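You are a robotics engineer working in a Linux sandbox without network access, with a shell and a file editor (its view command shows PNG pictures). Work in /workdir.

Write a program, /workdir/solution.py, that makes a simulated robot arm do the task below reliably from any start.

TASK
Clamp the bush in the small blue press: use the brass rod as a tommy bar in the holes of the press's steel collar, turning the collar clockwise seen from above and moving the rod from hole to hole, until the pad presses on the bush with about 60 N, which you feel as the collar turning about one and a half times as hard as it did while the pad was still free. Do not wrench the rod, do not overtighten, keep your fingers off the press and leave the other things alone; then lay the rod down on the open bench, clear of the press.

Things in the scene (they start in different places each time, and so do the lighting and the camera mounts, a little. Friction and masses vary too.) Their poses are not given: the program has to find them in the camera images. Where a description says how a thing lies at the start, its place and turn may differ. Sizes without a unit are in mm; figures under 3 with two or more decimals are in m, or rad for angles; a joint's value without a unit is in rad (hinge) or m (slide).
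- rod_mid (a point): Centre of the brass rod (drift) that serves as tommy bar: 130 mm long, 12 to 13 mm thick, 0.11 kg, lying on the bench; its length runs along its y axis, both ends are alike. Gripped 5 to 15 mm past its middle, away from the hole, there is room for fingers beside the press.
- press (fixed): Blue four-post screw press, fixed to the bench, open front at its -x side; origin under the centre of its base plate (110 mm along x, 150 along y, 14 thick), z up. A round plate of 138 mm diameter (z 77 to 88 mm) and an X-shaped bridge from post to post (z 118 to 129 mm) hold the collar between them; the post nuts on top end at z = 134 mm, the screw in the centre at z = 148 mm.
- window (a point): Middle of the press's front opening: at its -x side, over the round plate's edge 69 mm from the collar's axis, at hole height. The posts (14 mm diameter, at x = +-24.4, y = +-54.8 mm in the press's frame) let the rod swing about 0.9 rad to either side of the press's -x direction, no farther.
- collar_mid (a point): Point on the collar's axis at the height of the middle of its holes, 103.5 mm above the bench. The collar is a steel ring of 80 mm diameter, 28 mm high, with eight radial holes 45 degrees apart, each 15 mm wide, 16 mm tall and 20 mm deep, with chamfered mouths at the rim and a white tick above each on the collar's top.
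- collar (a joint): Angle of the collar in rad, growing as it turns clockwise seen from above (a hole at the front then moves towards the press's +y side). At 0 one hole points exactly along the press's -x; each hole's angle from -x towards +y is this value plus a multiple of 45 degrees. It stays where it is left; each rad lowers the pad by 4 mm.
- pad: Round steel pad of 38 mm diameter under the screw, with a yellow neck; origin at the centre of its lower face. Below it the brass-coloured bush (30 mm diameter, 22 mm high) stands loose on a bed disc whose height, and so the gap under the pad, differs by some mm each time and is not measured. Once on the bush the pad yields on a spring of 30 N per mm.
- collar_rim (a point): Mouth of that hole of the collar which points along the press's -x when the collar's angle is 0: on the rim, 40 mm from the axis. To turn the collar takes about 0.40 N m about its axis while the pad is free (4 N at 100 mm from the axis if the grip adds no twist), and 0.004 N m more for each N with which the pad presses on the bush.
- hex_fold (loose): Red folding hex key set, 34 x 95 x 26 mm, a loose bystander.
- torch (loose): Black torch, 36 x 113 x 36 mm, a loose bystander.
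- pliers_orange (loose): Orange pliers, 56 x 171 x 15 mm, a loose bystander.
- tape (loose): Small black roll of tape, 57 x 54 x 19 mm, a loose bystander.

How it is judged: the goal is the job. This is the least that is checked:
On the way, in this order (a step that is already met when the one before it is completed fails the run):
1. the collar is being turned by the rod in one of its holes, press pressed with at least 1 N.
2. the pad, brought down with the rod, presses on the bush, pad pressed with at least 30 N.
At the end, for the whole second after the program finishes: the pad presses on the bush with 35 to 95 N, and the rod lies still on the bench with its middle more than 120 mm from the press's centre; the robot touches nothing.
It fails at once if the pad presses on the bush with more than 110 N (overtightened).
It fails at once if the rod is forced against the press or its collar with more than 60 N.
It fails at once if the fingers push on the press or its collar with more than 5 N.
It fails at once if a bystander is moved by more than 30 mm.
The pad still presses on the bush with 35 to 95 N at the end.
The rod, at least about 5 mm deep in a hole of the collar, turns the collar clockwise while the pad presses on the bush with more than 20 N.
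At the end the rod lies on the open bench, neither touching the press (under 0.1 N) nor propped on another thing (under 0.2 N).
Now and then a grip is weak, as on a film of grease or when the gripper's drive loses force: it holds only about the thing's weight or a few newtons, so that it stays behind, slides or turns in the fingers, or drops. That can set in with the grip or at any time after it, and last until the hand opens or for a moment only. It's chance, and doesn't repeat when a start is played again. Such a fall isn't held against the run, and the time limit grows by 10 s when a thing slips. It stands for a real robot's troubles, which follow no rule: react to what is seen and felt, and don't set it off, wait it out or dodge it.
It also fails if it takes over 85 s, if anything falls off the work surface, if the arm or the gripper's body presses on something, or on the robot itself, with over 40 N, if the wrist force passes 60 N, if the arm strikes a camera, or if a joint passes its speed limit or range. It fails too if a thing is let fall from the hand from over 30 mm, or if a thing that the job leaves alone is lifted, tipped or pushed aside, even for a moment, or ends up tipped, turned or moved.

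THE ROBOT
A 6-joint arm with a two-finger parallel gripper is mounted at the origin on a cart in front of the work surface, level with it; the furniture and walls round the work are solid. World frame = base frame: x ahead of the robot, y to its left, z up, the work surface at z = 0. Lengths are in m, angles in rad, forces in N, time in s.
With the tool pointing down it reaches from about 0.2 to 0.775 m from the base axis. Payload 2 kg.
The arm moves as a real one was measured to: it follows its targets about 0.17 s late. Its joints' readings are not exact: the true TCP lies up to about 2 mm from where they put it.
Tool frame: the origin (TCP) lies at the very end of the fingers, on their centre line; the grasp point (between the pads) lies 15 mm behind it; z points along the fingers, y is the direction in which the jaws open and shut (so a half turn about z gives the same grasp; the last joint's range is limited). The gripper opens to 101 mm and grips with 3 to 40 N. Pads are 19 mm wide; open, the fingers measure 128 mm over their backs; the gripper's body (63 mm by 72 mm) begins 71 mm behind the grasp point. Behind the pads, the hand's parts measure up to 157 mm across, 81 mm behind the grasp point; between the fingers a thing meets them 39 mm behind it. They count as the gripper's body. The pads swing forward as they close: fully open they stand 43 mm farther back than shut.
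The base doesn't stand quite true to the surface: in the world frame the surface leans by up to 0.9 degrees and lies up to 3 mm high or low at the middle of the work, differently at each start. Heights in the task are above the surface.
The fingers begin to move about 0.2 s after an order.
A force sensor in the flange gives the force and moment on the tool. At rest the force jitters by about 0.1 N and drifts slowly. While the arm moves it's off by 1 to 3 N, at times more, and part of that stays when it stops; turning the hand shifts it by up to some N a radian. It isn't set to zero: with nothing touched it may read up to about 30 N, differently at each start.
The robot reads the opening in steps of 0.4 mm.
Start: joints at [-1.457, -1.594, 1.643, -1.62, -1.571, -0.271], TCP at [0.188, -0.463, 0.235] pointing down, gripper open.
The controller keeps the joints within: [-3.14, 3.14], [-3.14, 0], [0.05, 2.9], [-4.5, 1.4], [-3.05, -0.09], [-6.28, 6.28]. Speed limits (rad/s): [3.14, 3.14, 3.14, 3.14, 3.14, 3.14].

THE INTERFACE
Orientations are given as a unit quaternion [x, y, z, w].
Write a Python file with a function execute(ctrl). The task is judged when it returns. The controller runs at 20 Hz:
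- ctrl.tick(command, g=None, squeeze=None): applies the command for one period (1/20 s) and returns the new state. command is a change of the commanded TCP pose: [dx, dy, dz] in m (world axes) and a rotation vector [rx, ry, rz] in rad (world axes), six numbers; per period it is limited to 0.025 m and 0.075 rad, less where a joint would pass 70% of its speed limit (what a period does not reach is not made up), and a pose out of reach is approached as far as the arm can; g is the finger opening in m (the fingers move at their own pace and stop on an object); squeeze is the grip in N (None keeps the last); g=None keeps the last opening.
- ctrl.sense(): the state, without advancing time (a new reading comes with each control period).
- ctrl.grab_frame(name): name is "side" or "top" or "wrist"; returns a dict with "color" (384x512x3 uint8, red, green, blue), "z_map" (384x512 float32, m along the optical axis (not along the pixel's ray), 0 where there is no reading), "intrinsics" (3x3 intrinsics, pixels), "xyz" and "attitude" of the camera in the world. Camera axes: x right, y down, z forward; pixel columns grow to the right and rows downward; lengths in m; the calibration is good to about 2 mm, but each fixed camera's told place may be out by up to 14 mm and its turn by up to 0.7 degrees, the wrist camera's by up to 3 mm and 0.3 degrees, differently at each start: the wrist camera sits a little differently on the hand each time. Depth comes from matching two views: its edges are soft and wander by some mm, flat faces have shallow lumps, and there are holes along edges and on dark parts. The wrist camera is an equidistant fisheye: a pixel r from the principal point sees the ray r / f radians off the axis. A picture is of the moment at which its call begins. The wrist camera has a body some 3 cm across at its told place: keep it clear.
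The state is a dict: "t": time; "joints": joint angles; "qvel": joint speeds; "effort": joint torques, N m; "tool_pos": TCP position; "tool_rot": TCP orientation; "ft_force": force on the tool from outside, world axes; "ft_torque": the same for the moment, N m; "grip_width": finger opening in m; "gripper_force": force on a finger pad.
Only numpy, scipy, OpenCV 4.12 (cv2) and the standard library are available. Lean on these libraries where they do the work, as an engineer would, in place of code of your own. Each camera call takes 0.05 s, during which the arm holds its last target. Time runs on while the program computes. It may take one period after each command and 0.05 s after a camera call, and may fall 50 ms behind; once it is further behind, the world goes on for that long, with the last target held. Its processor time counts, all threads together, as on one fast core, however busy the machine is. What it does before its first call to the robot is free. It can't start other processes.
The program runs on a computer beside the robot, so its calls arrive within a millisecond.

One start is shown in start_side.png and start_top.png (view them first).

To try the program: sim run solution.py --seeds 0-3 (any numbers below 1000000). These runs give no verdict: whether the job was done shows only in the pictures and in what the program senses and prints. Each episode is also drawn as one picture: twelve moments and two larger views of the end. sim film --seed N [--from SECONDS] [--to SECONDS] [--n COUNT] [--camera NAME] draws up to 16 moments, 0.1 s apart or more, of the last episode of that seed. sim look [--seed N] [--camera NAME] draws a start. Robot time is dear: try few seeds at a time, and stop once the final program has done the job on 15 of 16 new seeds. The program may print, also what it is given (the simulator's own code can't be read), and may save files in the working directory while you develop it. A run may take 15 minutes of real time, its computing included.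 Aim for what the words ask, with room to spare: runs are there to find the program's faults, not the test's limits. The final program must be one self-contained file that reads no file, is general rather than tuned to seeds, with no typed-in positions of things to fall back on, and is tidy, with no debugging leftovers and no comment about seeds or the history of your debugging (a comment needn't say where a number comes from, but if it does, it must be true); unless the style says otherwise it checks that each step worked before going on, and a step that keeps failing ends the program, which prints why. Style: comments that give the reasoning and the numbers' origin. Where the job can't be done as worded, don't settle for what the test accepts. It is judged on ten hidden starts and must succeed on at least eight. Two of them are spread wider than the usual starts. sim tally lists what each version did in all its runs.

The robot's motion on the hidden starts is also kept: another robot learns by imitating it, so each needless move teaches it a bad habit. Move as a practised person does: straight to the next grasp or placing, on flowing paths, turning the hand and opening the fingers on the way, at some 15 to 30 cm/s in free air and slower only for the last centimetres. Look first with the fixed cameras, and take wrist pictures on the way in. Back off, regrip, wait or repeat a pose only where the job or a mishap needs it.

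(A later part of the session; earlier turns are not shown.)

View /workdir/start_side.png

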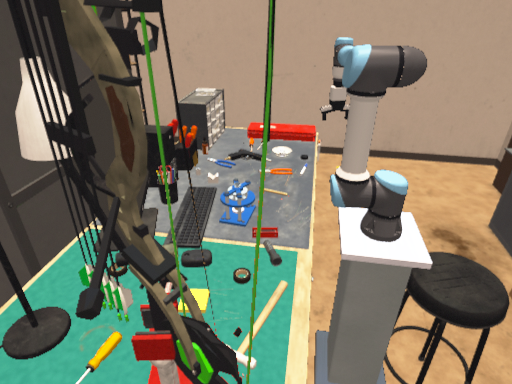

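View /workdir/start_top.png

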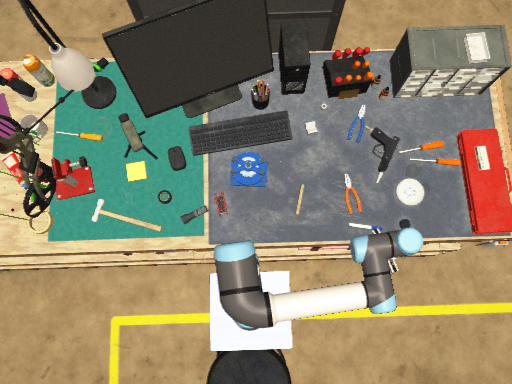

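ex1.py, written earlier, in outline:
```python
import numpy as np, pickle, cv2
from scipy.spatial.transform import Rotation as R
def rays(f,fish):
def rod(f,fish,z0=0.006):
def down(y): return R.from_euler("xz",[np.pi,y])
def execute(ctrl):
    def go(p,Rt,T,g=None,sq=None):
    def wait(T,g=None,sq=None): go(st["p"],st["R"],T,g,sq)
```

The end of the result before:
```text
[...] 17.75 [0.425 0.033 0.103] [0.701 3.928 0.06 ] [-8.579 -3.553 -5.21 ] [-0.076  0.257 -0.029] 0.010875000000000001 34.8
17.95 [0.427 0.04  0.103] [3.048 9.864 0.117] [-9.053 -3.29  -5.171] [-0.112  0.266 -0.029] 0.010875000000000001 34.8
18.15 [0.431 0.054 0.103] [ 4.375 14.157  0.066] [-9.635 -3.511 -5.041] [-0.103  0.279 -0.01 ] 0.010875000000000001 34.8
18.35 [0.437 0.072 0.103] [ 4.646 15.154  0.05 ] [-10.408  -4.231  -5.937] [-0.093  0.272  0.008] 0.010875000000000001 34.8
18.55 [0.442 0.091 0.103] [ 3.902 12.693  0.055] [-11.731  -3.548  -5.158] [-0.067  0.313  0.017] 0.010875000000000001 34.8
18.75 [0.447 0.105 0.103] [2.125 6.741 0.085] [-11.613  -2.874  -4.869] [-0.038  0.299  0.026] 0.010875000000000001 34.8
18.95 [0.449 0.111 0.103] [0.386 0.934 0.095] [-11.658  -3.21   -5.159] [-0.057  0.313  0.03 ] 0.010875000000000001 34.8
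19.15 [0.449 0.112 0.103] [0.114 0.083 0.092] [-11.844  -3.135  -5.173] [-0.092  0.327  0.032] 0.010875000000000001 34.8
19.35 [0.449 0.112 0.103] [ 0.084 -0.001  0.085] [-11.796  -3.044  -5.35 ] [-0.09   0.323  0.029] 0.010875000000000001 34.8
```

```bash
cd /workdir; cat > plot.py <<'E'
import numpy as np,cv2
COL=[(0,0,220),(0,150,0),(220,0,0),(0,0,0),(200,0,200),(0,160,220)]
def plot(series,title,w=640,h=320,ylim=None):
    im=np.full((h,w,3),255,np.uint8)
    series=[(np.asarray(x,float),np.asarray(y,float)) for x,y in series if len(x)]
    if not series: return im
    X=np.concatenate([s[0] for s in series]);Y=np.concatenate([s[1] for s in series])
    x0,x1=np.nanmin(X),np.nanmax(X)+1e-9;y0,y1=ylim or (np.nanmin(Y),np.nanmax(Y)+1e-9)
    def ticks(a,b):
        s=10**np.floor(np.log10((b-a)/4));s*=5 if (b-a)/s>20 else 2 if (b-a)/s>9 else 1
        return np.arange(np.ceil(a/s),b/s)*s
    fx=lambda x:int(40+(x-x0)/(x1-x0)*(w-50));fy=lambda y:int(h-20-(y-y0)/(y1-y0)*(h-35))
    for t in ticks(x0,x1): cv2.line(im,(fx(t),15),(fx(t),h-20),(225,)*3);cv2.putText(im,"%g"%round(t,4),(fx(t)-8,h-5),0,.4,0)
    for t in ticks(y0,y1): cv2.line(im,(40,fy(t)),(w,fy(t)),(225,)*3);cv2.putText(im,"%g"%round(t,4),(2,fy(t)+4),0,.4,0)
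    for i,(x,y) in enumerate(series):
        for a,b in zip(x,y):
            if np.isfinite(b): cv2.circle(im,(fx(a),fy(b)),1,COL[i%6],-1)
    cv2.putText(im,title,(50,12),0,.5,0);return im
def grid(L,n):
    L=L+[L[0]*0]*(-len(L)%n);return np.vstack([np.hstack(L[i:i+n]) for i in range(0,len(L),n)])
E
cat > v4.py <<'E'
from ex1 import *
from plot import *
L=[]
for e in("e1","e4"):
    log,F=pickle.load(open(f"d/{e}.pkl","rb"));log=[s for s in log if s["tool_pos"][2]>.02]
    Rt=R.from_quat([s["tool_rot"] for s in log]);m=Rt.as_matrix();yaw=np.arctan2(m[:,1,0],m[:,0,0])
    M=np.array([s["ft_torque"] for s in log]);Fo=np.array([s["ft_force"] for s in log])
    M-=M[:2].mean(0);Fo-=Fo[:2].mean(0)
    for n,A in(("M world",M),("M tool",Rt.inv().apply(M)),("F world",Fo)): L.append(plot([(yaw,A[:,i]) for i in range(3)],n,h=450))
cv2.imwrite("a.png",grid(L,3))
E
python3 v4.py
```

View /workdir/a.png

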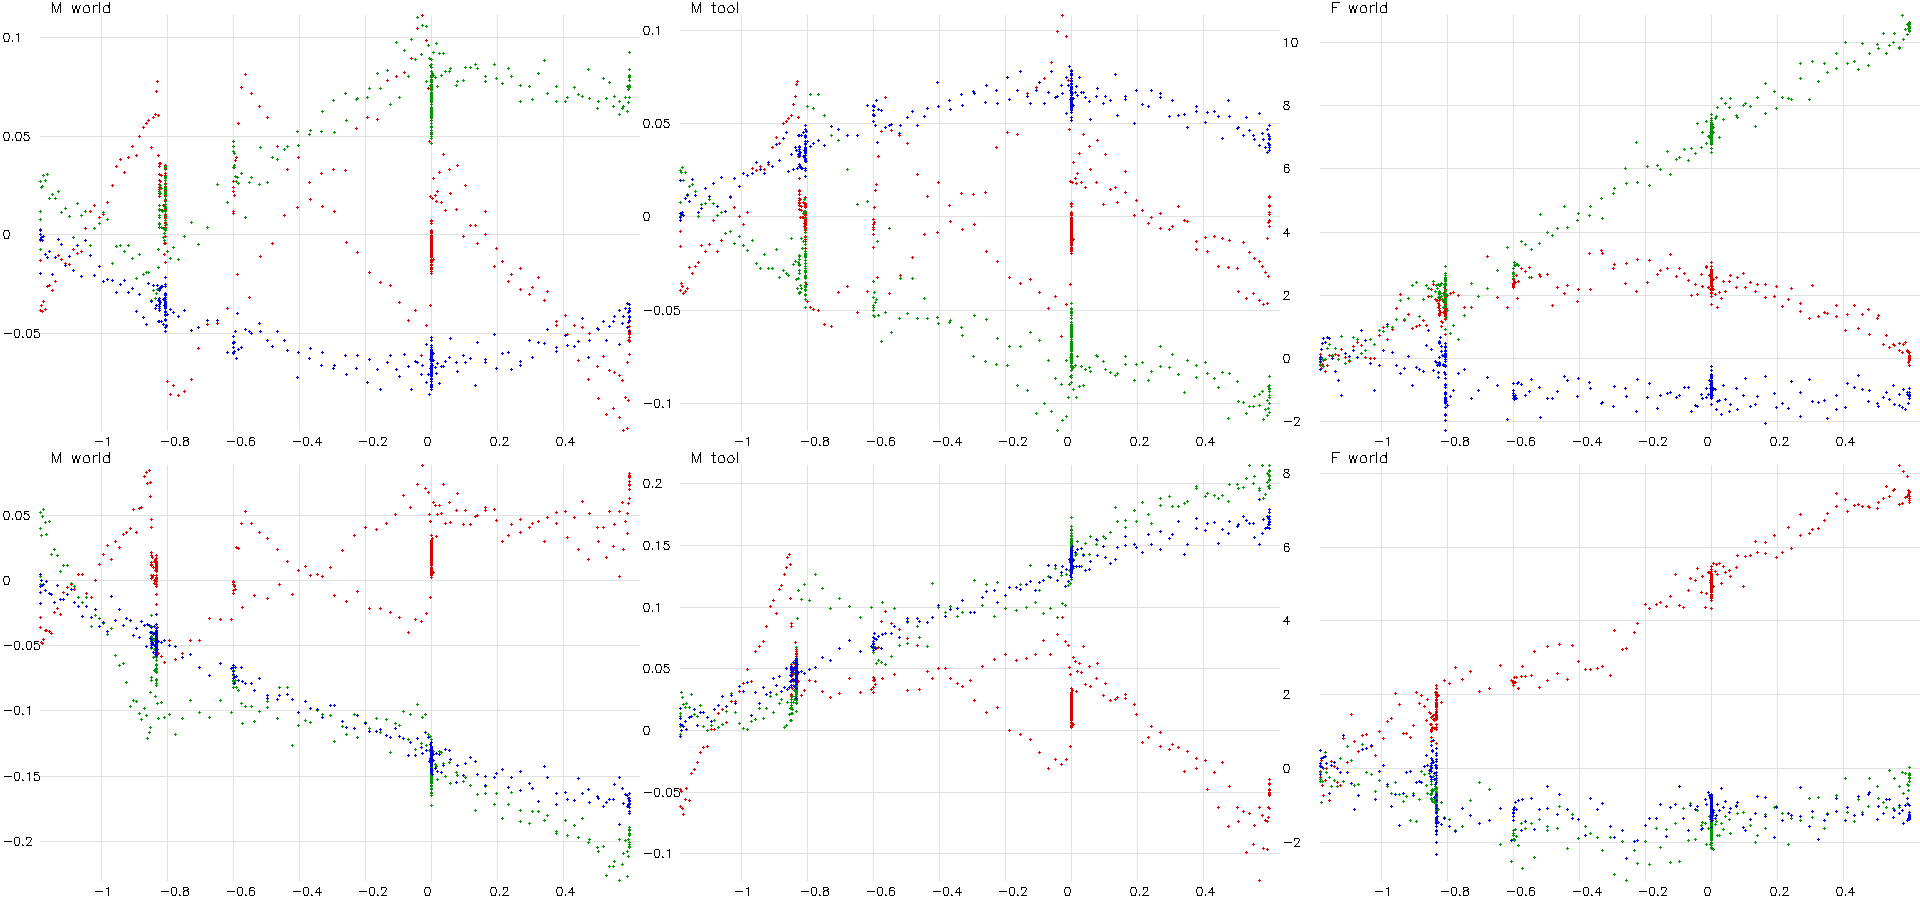

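```bash
cd /workdir; cat > base.py <<'E'
"""Clamp the bush in the screw press, using the brass rod as a tommy bar.

The hand points down and holds the rod along the tool's x axis, tip on the
camera's side, so one wrist picture shows both the tip and the collar and the
camera's mounting error cancels. A "heading" is the world yaw of a direction
that points into the press; turning the collar clockwise lowers a hole's
heading. Units are m, rad, N and s.
"""
from collections import namedtuple

import cv2
import numpy as np
from scipy import ndimage
from scipy.optimize import least_squares
from scipy.spatial.transform import Rotation

DT = 0.05
UP = np.array([0.0, 0.0, 1.0])

# Sizes and loads from the task description.
ROD_LENGTH, ROD_RADIUS, ROD_WEIGHT = 0.130, 0.0062, 1.08
PLATE_RADIUS, PLATE_TOP = 0.069, 0.088
COLLAR_RADIUS, COLLAR_TOP = 0.040, 0.1175
HOLE_HEIGHT, HOLE_BOTTOM, HOLE_PITCH = 0.1035, 0.020, np.pi / 4
NUT_TOP, POST_CIRCLE = 0.134, 0.060
POST_ANGLES = np.arctan2([54.8, 54.8, -54.8, -54.8], [24.4, -24.4, 24.4, -24.4])

# HSV ranges that hold in the top and wrist pictures under varied light.
BRASS = (14, 45, 110), (32, 175, 255)
BLUE = (98, 120, 50), (118, 255, 255)

Rod = namedtuple("Rod", "mid axis")
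Press = namedtuple("Press", "origin heading")


class Failure(Exception):
    """A step kept failing; the message says which."""


def wrap(angle, period=2 * np.pi):
    return (angle + period / 2) % period - period / 2


def along(heading):
    return np.stack([np.cos(heading), np.sin(heading), np.zeros_like(heading)], -1)


def heading_of(vector):
    return np.arctan2(vector[..., 1], vector[..., 0])


def flat_norm(vector):
    return np.linalg.norm(vector[..., :2], axis=-1)


def hand_down(heading, dip=0.0):
    """Tool pointing down, its x axis along `heading` and sloping down by `dip`."""
    return Rotation.from_euler("xyz", [np.pi, dip, heading])


def principal_axis(points):
    """Mean, main direction, and the lengths of a uniform bar with the same spread."""
    spread, axes = np.linalg.eigh(np.cov(points.T))
    return points.mean(0), axes[:, -1], np.sqrt(12 * np.abs(spread[::-1]))


def blobs(mask, min_area):
    """Pixel indices of each connected region of at least `min_area` pixels."""
    count, labels, stats, _ = cv2.connectedComponentsWithStats(mask.astype(np.uint8))
    for label in range(1, count):
        x, y, w, h, area = stats[label]
        if area >= min_area:
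            rows, cols = np.nonzero(labels[y:y + h, x:x + w] == label)
            yield rows + y, cols + x


# ---------------------------------------------------------------- seeing

class View:
    """One picture, with a world point for each pixel (NaN where depth is missing)."""

    lenses = {}

    def __init__(self, name, frame):
        self.color, self.matrix = frame["color"], np.asarray(frame["intrinsics"])
        self.eye = np.asarray(frame["xyz"], np.float32)
        self.axes = Rotation.from_quat(frame["attitude"]).as_matrix().astype(np.float32)
        self.hsv = cv2.cvtColor(self.color, cv2.COLOR_RGB2HSV)
        depth = frame["z_map"]
        if name not in self.lenses:
            rows, cols = np.indices(depth.shape)
            x = (cols - self.matrix[0, 2]) / self.matrix[0, 0]
            y = (rows - self.matrix[1, 2]) / self.matrix[1, 1]
            off_axis = np.hypot(x, y) + 1e-9
            stretch = np.tan(off_axis) / off_axis if name == "wrist" else 1.0
            self.lenses[name] = np.dstack([x * stretch, y * stretch, np.ones_like(x)]).astype(np.float32)
        self.rays = cv2.transform(self.lenses[name], self.axes)
        self.points = self.eye + self.rays * np.where(depth > 0, depth, np.float32("nan"))[..., None]

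    def coloured(self, hsv_range):
        return cv2.inRange(self.hsv, *hsv_range) > 0

    def on_plane(self, pixels, point, normal=UP):
        """Where the pixels' rays meet a plane: sharper at edges than the depth is."""
        rays = self.rays[pixels]
        return self.eye + rays * ((point - self.eye) @ normal / (rays @ normal))[:, None]

    def polar(self, image, centre, headings, radii):
        """Resample a wrist image on a level disc, a row per heading, NaN out of view."""
        local = (centre - along(headings)[:, None] * radii[:, None] - self.eye) @ self.axes
        across = flat_norm(local) + 1e-9
        scale = np.arctan2(across, local[..., 2]) / across
        pixels = local[..., :2] * scale[..., None] * self.matrix.diagonal()[:2] + self.matrix[:2, 2]
        return cv2.remap(image.astype(np.float32), pixels.astype(np.float32), None,
                         cv2.INTER_LINEAR, borderValue=float("nan"))

    def heights(self, near, reach):
        """Height of each pixel over the bench, and the bench's z as a function of place."""
        points = self.points[::4, ::4].reshape(-1, 3)
        points = points[(flat_norm(points - near) < reach) & (np.abs(points[:, 2]) < 0.04)]
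        if len(points) < 50:
            raise Failure("the bench is not in view")
        terms = np.c_[points[:, :2], np.ones(len(points))]
        plane = np.array([0.0, 0.0, np.median(points[:, 2])])
        for _ in range(4):
            miss = np.abs(terms @ plane - points[:, 2])
            keep = miss <= 2.5 * np.median(miss)
            plane = np.linalg.lstsq(terms[keep], points[keep, 2], rcond=None)[0]

        def bench(place):
            return place[..., 0] * plane[0] + place[..., 1] * plane[1] + plane[2]
        return self.points[..., 2] - bench(self.points), bench


def survey_press(top, height, bench):
    """Rough place and heading of the press: the largest tall blue thing within reach."""
    tall = top.coloured(BLUE) & (height > 0.05) & (height < 0.17) & (flat_norm(top.points) < 0.9)
    tall = cv2.morphologyEx(tall.astype(np.uint8), cv2.MORPH_CLOSE, np.ones((5, 5)))
    pixels = max(blobs(tall, 200), key=lambda found: len(found[0]), default=None)
    if pixels is None:
        raise Failure("the press is not in the top picture")
    centre = np.nanmean(top.points[pixels], 0)
    body = (flat_norm(top.points - centre) < 0.09) & (height > 0.06)
    centre = top.points[body].mean(0).astype(float)
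    # The bridge stands above the plate on the two sides and leaves the front
    # and back low, so the second harmonic of the height points along the bridge.
    offsets = top.points[body] - centre
    ring = np.abs(flat_norm(offsets) - 0.052) < 0.010
    rise = height[body][ring] - height[body][ring].mean()
    across = np.angle(np.sum(rise * np.exp(2j * heading_of(offsets[ring])))) / 2
    from_robot = heading_of(centre)
    centre[2] = bench(centre)
    return Press(centre, from_robot + wrap(across + np.pi / 2 - from_robot, np.pi))


def survey_rod(top, bench):
    """Rough pose of the rod: the brass streak within reach that best fits its size."""
    best, best_misfit = None, 0.05
    for pixels in blobs(top.coloured(BRASS), 40):
        seen = top.points[pixels]
        seen = seen[np.isfinite(seen[:, 2])]
        if not 30 < len(seen) < 400:
            continue
        place = np.median(seen, 0)
        if abs(place[2] - bench(place)) > 0.03 or not 0.2 < flat_norm(place) < 0.8:
            continue
        mid, axis, size = principal_axis(top.on_plane(pixels, (bench(place) + ROD_RADIUS) * UP))
        misfit = abs(size[0] - ROD_LENGTH) + 2 * abs(size[1] - 2 * ROD_RADIUS)
        if misfit < best_misfit:
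            best, best_misfit = Rod(mid, axis), misfit
    return best


def fit_press(view, press):
    """Refine the press from a wrist picture; None if too little of it shows."""
    blue, z = view.coloured(BLUE), view.points[..., 2]
    origin = press.origin.copy()
    offsets = view.points[blue] - origin
    levels = offsets[(flat_norm(offsets) < PLATE_RADIUS) & (np.abs(offsets[:, 2] - PLATE_TOP) < 0.012), 2]
    if len(levels) < 1500:
        return None
    origin[2] += np.median(levels) - PLATE_TOP

    # The axis is the centre of the round plate's outline. Blue outline counts
    # only next to plate-high pixels, which drops the base plate and the bridge.
    level = blue & (np.abs(z - origin[2] - PLATE_TOP) < 0.002)
    outline = blue & ~cv2.erode(blue.astype(np.uint8), np.ones((3, 3))).astype(bool)
    outline &= cv2.dilate(level.astype(np.uint8), np.ones((13, 13))).astype(bool)
    edge = view.on_plane(np.nonzero(outline), origin + PLATE_TOP * UP)[:, :2]

    def miss(centre, points):
        return flat_norm(points - centre) - PLATE_RADIUS

    for gate in (0.016, 0.005, 0.0015):
        kept = edge[np.abs(miss(origin[:2], edge)) < gate]
        if len(kept) < 80:
            return None
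        origin[:2] = least_squares(miss, origin[:2], args=(kept,), loss="cauchy", f_scale=gate / 4).x

    # The heading comes from the bare nuts on top of the posts.
    turns = []
    for pixels in blobs(~blue & (np.abs(z - origin[2] - NUT_TOP) < 0.005), 300):
        offset = view.on_plane(pixels, origin + NUT_TOP * UP).mean(0) - origin
        if pixels[0].min() > 0 and abs(flat_norm(offset) - POST_CIRCLE) < 0.004:
            turns.append(min(wrap(heading_of(offset) - press.heading - POST_ANGLES), key=abs))
    fit_press.dbg = kept, turns
    return Press(origin, press.heading + np.mean(turns)) if turns else None
E
cat > ex2.py <<'E'
import sys;sys.path.insert(0,"/workdir")
from base import *
import pickle
from ex1 import rod,down,R
def execute(ctrl):
    s=ctrl.sense();st={"p":s["tool_pos"].copy(),"R":R.from_quat(s["tool_rot"])};log=[];F=[]
    def go(p,Rt,T,g=None,sq=None):
        p0,R0=st["p"].copy(),st["R"];w=(Rt*R0.inv()).as_rotvec();n=int(T*20)
        for i in range(1,n+1):
            u=i/n;u=u*u*(3-2*u);pp=p0+(np.array(p)-p0)*u;RR=R.from_rotvec(w*u)*R0
            s=ctrl.tick(np.r_[pp-st["p"],(RR*st["R"].inv()).as_rotvec()],g,sq);s["cmd"]=pp;log.append(s);st["p"]=pp;st["R"]=RR
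    def wait(T,g=None,sq=None): go(st["p"],st["R"],T,g,sq)
    def snap(n="wrist"):
        s=ctrl.sense();f=ctrl.grab_frame(n);f["s"]=s;F.append(f);return f
    top=View("top",snap("top"));h,b=top.heights(np.array([.45,0,0]),.45);P=survey_press(top,h,b);r=survey_rod(top,b)
    y=wrap(heading_of(r.axis)+.3,np.pi)-.3
    go([*r.mid[:2],.09],down(y),1.6,0.04);f=snap();h,b=View("wrist",f).heights(r.mid,.2);z0=b(r.mid)
    c,y2=rod(f,1,z0+.006);y=y+wrap(y2-y,np.pi);o=P.origin+np.r_[c-r.mid[:2],0];o[2]=b(o);P=Press(o,P.heading);c=c-.01*along(y)[:2]
    go([*c,.03],down(y),.6,0.03);go([*c,z0+.001],down(y),.6);wait(.6,0,40)
    go([*c,.12],down(y),.7);yy=P.heading+.3
    go(o-.19*along(yy)+.12*UP,down(yy),1.2);go(o-.14*along(yy)+.11*UP,down(yy),.6);snap()
    go(o-.127*along(yy)+.102*UP,down(yy),.4);wait(.3);snap()
    for yy in (P.heading+.7,):
        go(o-.127*along(yy)+.102*UP,down(yy),.6);wait(.3);snap()
    pickle.dump((log,F,P),open("/workdir/d/f_%d.pkl"%(abs(F[0]["xyz"][0])*1e7),"wb"))
E
sim run ex2.py --seeds 0,3,5,6
cat > v5.py <<'E'
from base import *
import pickle,glob,time
np.set_printoptions(precision=4,suppress=True,linewidth=170)
rows=[]
for fn in sorted(glob.glob("d/f_*.pkl")):
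    log,F,P=pickle.load(open(fn,"rb"));print(fn,P);row=[]
    for f in F[2:]:
        t=time.process_time();v=View("wrist",f);t1=time.process_time();Q=fit_press(v,P);t2=time.process_time();row.append(v.color[:220,100:450,::-1])
        if Q is None: print(None);continue
        k,tu=fit_press.dbg;fr=least_squares(lambda c:flat_norm(k-c[:2])-c[2],[*Q.origin[:2],.069])
        print(Q,len(k),np.array(tu),fr.x,fr.fun.std().round(5),round(t1-t,3),round(t2-t1,3))
    rows.append(np.hstack(row))
cv2.imwrite("a.png",cv2.resize(np.vstack(rows),None,fx=1.8,fy=1.8,interpolation=cv2.INTER_CUBIC))
E
OMP_NUM_THREADS=1 python3 v5.py
```

View /workdir/a.png

```text
seed 0: ran (9.05 s)
  peaks (forces smoothed over 0.04 s; joint_speed as a share of its limit): {'wrist_N': 9.35, 'joint_speed': 0.35}
  printed:
    (np.float64(0.0012662408970598345), array([ 0.38865104, -0.27762608]), np.float64(1.723066091481869), array([0.01373876, 0.12925625]))
seed 3: ran (9.05 s)
  peaks (forces smoothed over 0.04 s; joint_speed as a share of its limit): {'wrist_N': 6.54, 'joint_speed': 0.32}
  printed:
    (np.float64(0.006289626014725262), array([ 0.5647767 , -0.31654023]), np.float64(2.8422490995699157), array([0.01406768, 0.12384574]))
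seed 5: ran (9.05 s)
  peaks (forces smoothed over 0.04 s; joint_speed as a share of its limit): {'wrist_N': 23.64, 'joint_speed': 0.36}
  printed:
    (np.float64(0.0013110361750370385), array([ 0.49115463, -0.14485113]), np.float64(2.764358485317993), array([0.01338633, 0.1299163 ]))
seed 6: ran (9.05 s)
  peaks (forces smoothed over 0.04 s; joint_speed as a share of its limit): {'wrist_N': 9.94, 'joint_speed': 0.33}
  printed:
    (np.float64(0.0022546714092172744), array([ 0.32188572, -0.30847908]), np.float64(2.3902741405877057), array([0.01317331, 0.1306013 ]))
seed 0 drawn, picture: /workdir/pics/film_14_0.png
seed 3 drawn, picture: /workdir/pics/film_14_3.png
seed 5 drawn, picture: /workdir/pics/film_14_5.png
seed 6 drawn, picture: /workdir/pics/film_14_6.png
4 run
d/f_605674.pkl Press(origin=array([ 0.5039, -0.1168,  0.0004]), heading=np.float64(-0.11250622344633254))
Press(origin=array([ 0.5047, -0.1171, -0.0024]), heading=np.float64(-0.11714941047409488)) 288 [-0.0046] [ 0.5035 -0.1172  0.068 ] 0.00051 0.015 0.013
Press(origin=array([ 0.5051, -0.1173, -0.0023]), heading=np.float64(-0.0763754371555716)) 341 [ 0.0796 -0.0074] [ 0.504  -0.1175  0.0681] 0.0005 0.004 0.01
Press(origin=array([ 0.5044, -0.1175, -0.0022]), heading=np.float64(-0.12651893886955512)) 344 [-0.0225 -0.0056] [ 0.5033 -0.1178  0.068 ] 0.00051 0.003 0.012
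d/f_624289.pkl Press(origin=array([ 0.5653, -0.0054, -0.0031]), heading=np.float64(-0.37188102946902973))
Press(origin=array([ 0.5656, -0.0013, -0.0037]), heading=np.float64(-0.3108655360170675)) 291 [0.061] [ 0.5647 -0.0011  0.0682] 0.00049 0.004 0.009
Press(origin=array([ 0.5657, -0.0015, -0.0035]), heading=np.float64(-0.28764002255852955)) 359 [0.1039 0.0646] [ 0.5647 -0.0014  0.0682] 0.00046 0.002 0.01
Press(origin=array([ 0.5654, -0.0006, -0.0035]), heading=np.float64(-0.3140044761945406)) 361 [0.0474 0.0683] [ 0.5644 -0.0007  0.0682] 0.00044 0.003 0.009
d/f_874563.pkl Press(origin=array([ 0.523 , -0.0478,  0.0043]), heading=np.float64(-0.02069088883444732))
Press(origin=array([ 0.5306, -0.0477,  0.0028]), heading=np.float64(-0.053300545530225854)) 285 [-0.0326] [ 0.5292 -0.0477  0.0678] 0.00051 0.004 0.01
Press(origin=array([ 0.5308, -0.0477,  0.0028]), heading=np.float64(-0.04959900522258594)) 327 [-0.0289] [ 0.5298 -0.0478  0.0681] 0.00052 0.003 0.01
Press(origin=array([ 0.5303, -0.0476,  0.0029]), heading=np.float64(-0.05423462026404653)) 327 [-0.0444 -0.0227] [ 0.5294 -0.0481  0.0682] 0.00051 0.003 0.011
d/f_930814.pkl Press(origin=array([0.5664, 0.0805, 0.0082]), heading=np.float64(-0.0851724883620677))
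Press(origin=array([0.5639, 0.0776, 0.0052]), heading=np.float64(0.019089771787995424)) 300 [0.0624 0.1462] [0.563  0.0777 0.0681] 0.00059 0.003 0.01
Press(origin=array([0.5645, 0.0776, 0.0053]), heading=np.float64(0.02050350388233957)) 280 [0.0643 0.1471] [0.5635 0.0778 0.0681] 0.00053 0.003 0.009
Press(origin=array([0.5641, 0.0774, 0.0053]), heading=np.float64(0.00976094479971594)) 299 [0.0523 0.1529 0.0796] [0.5632 0.0777 0.0681] 0.00063 0.003 0.013
```

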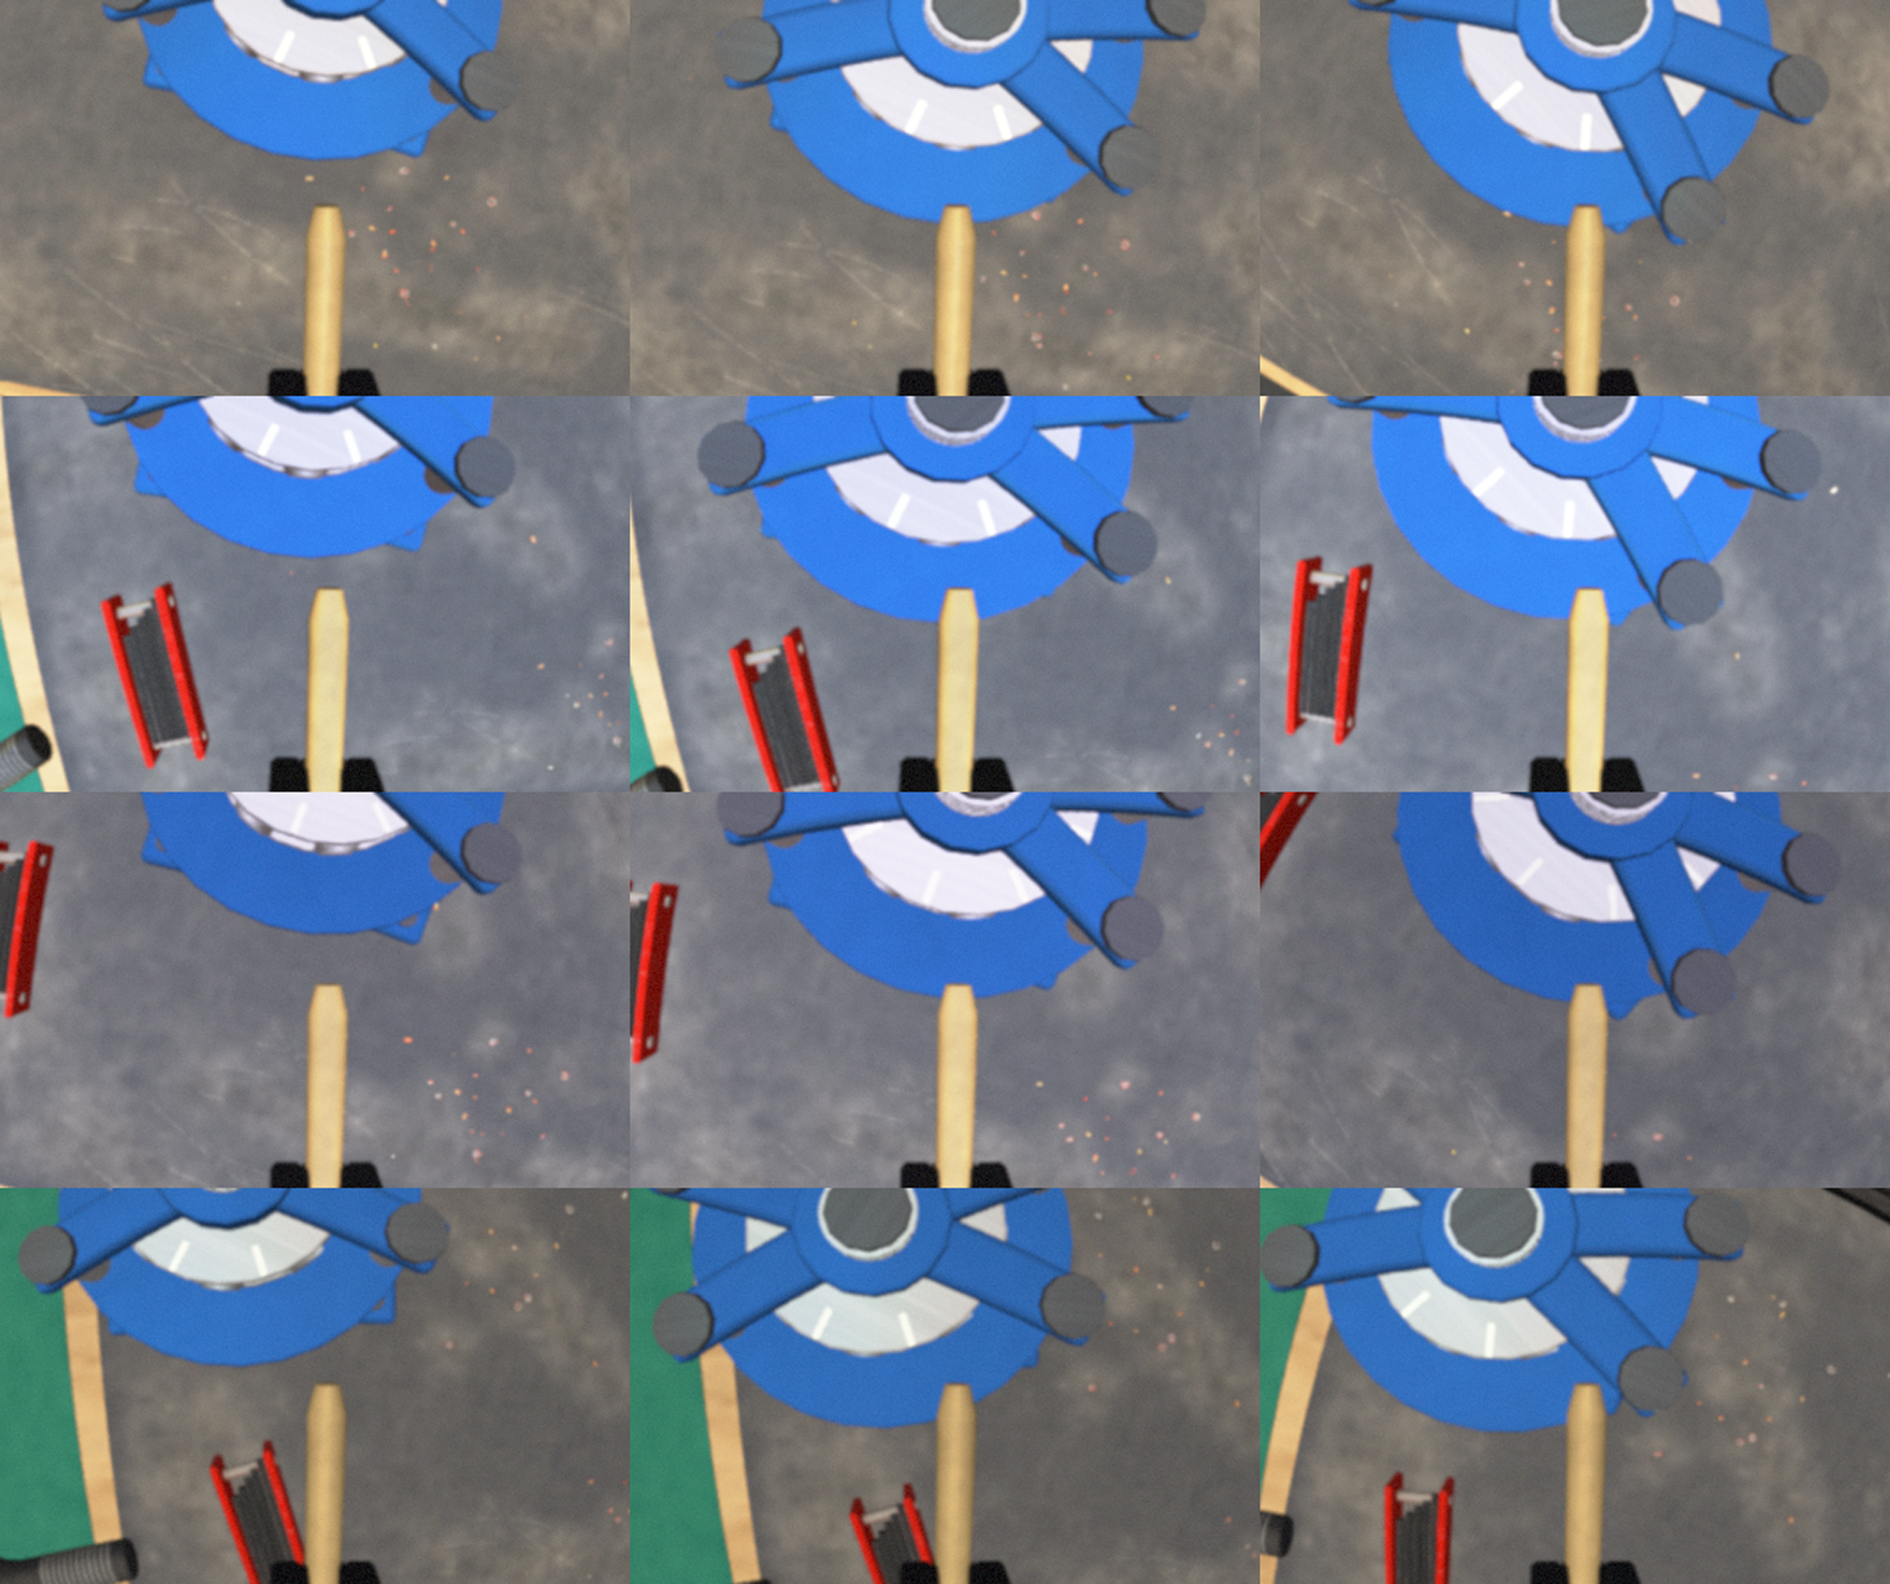

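```bash
cd /workdir; cat > v6.py <<'E'
from base import *
import pickle,glob,time
rows=[]
def ortho(v,img,Q,z):
    a,b=np.mgrid[0:400,0:640];x=(60-a)*.00025;y=(320-b)*.00025
    W=Q.origin+x[...,None]*along(Q.heading)+y[...,None]*along(Q.heading+np.pi/2)+z*UP
    l=(W-v.eye)@v.axes;ac=flat_norm(l);px=l[...,:2]*(np.arctan2(ac,l[...,2])/ac)[...,None]*v.matrix[0,0]+v.matrix[:2,2]
    o=cv2.remap(np.ascontiguousarray(img),px.astype(np.float32),None,1)
    for sx in(-1,1): cv2.circle(o,(int(320+sx*54.8*4),int(60+24.4*4)),28,(0,255,255),1)
    for r in (40,69): cv2.circle(o,(320,60),r*4,(0,0,255),1)
    return o
for fn in sorted(glob.glob("d/f_*.pkl")):
    log,F,P=pickle.load(open(fn,"rb"));v=View("wrist",F[3]);Q=fit_press(v,P)
    h=cv2.applyColorMap(np.clip(np.nan_to_num((v.points[...,2]-Q.origin[2]-.11)/.03*255),0,255).astype(np.uint8),cv2.COLORMAP_TURBO)
    rows.append(np.hstack([ortho(v,v.color[...,::-1],Q,.134),ortho(v,h,Q,.134),ortho(v,v.color[...,::-1],Q,.1175)]))
cv2.imwrite("a.png",np.vstack(rows))
E
python3 v6.py
```

View /workdir/a.png

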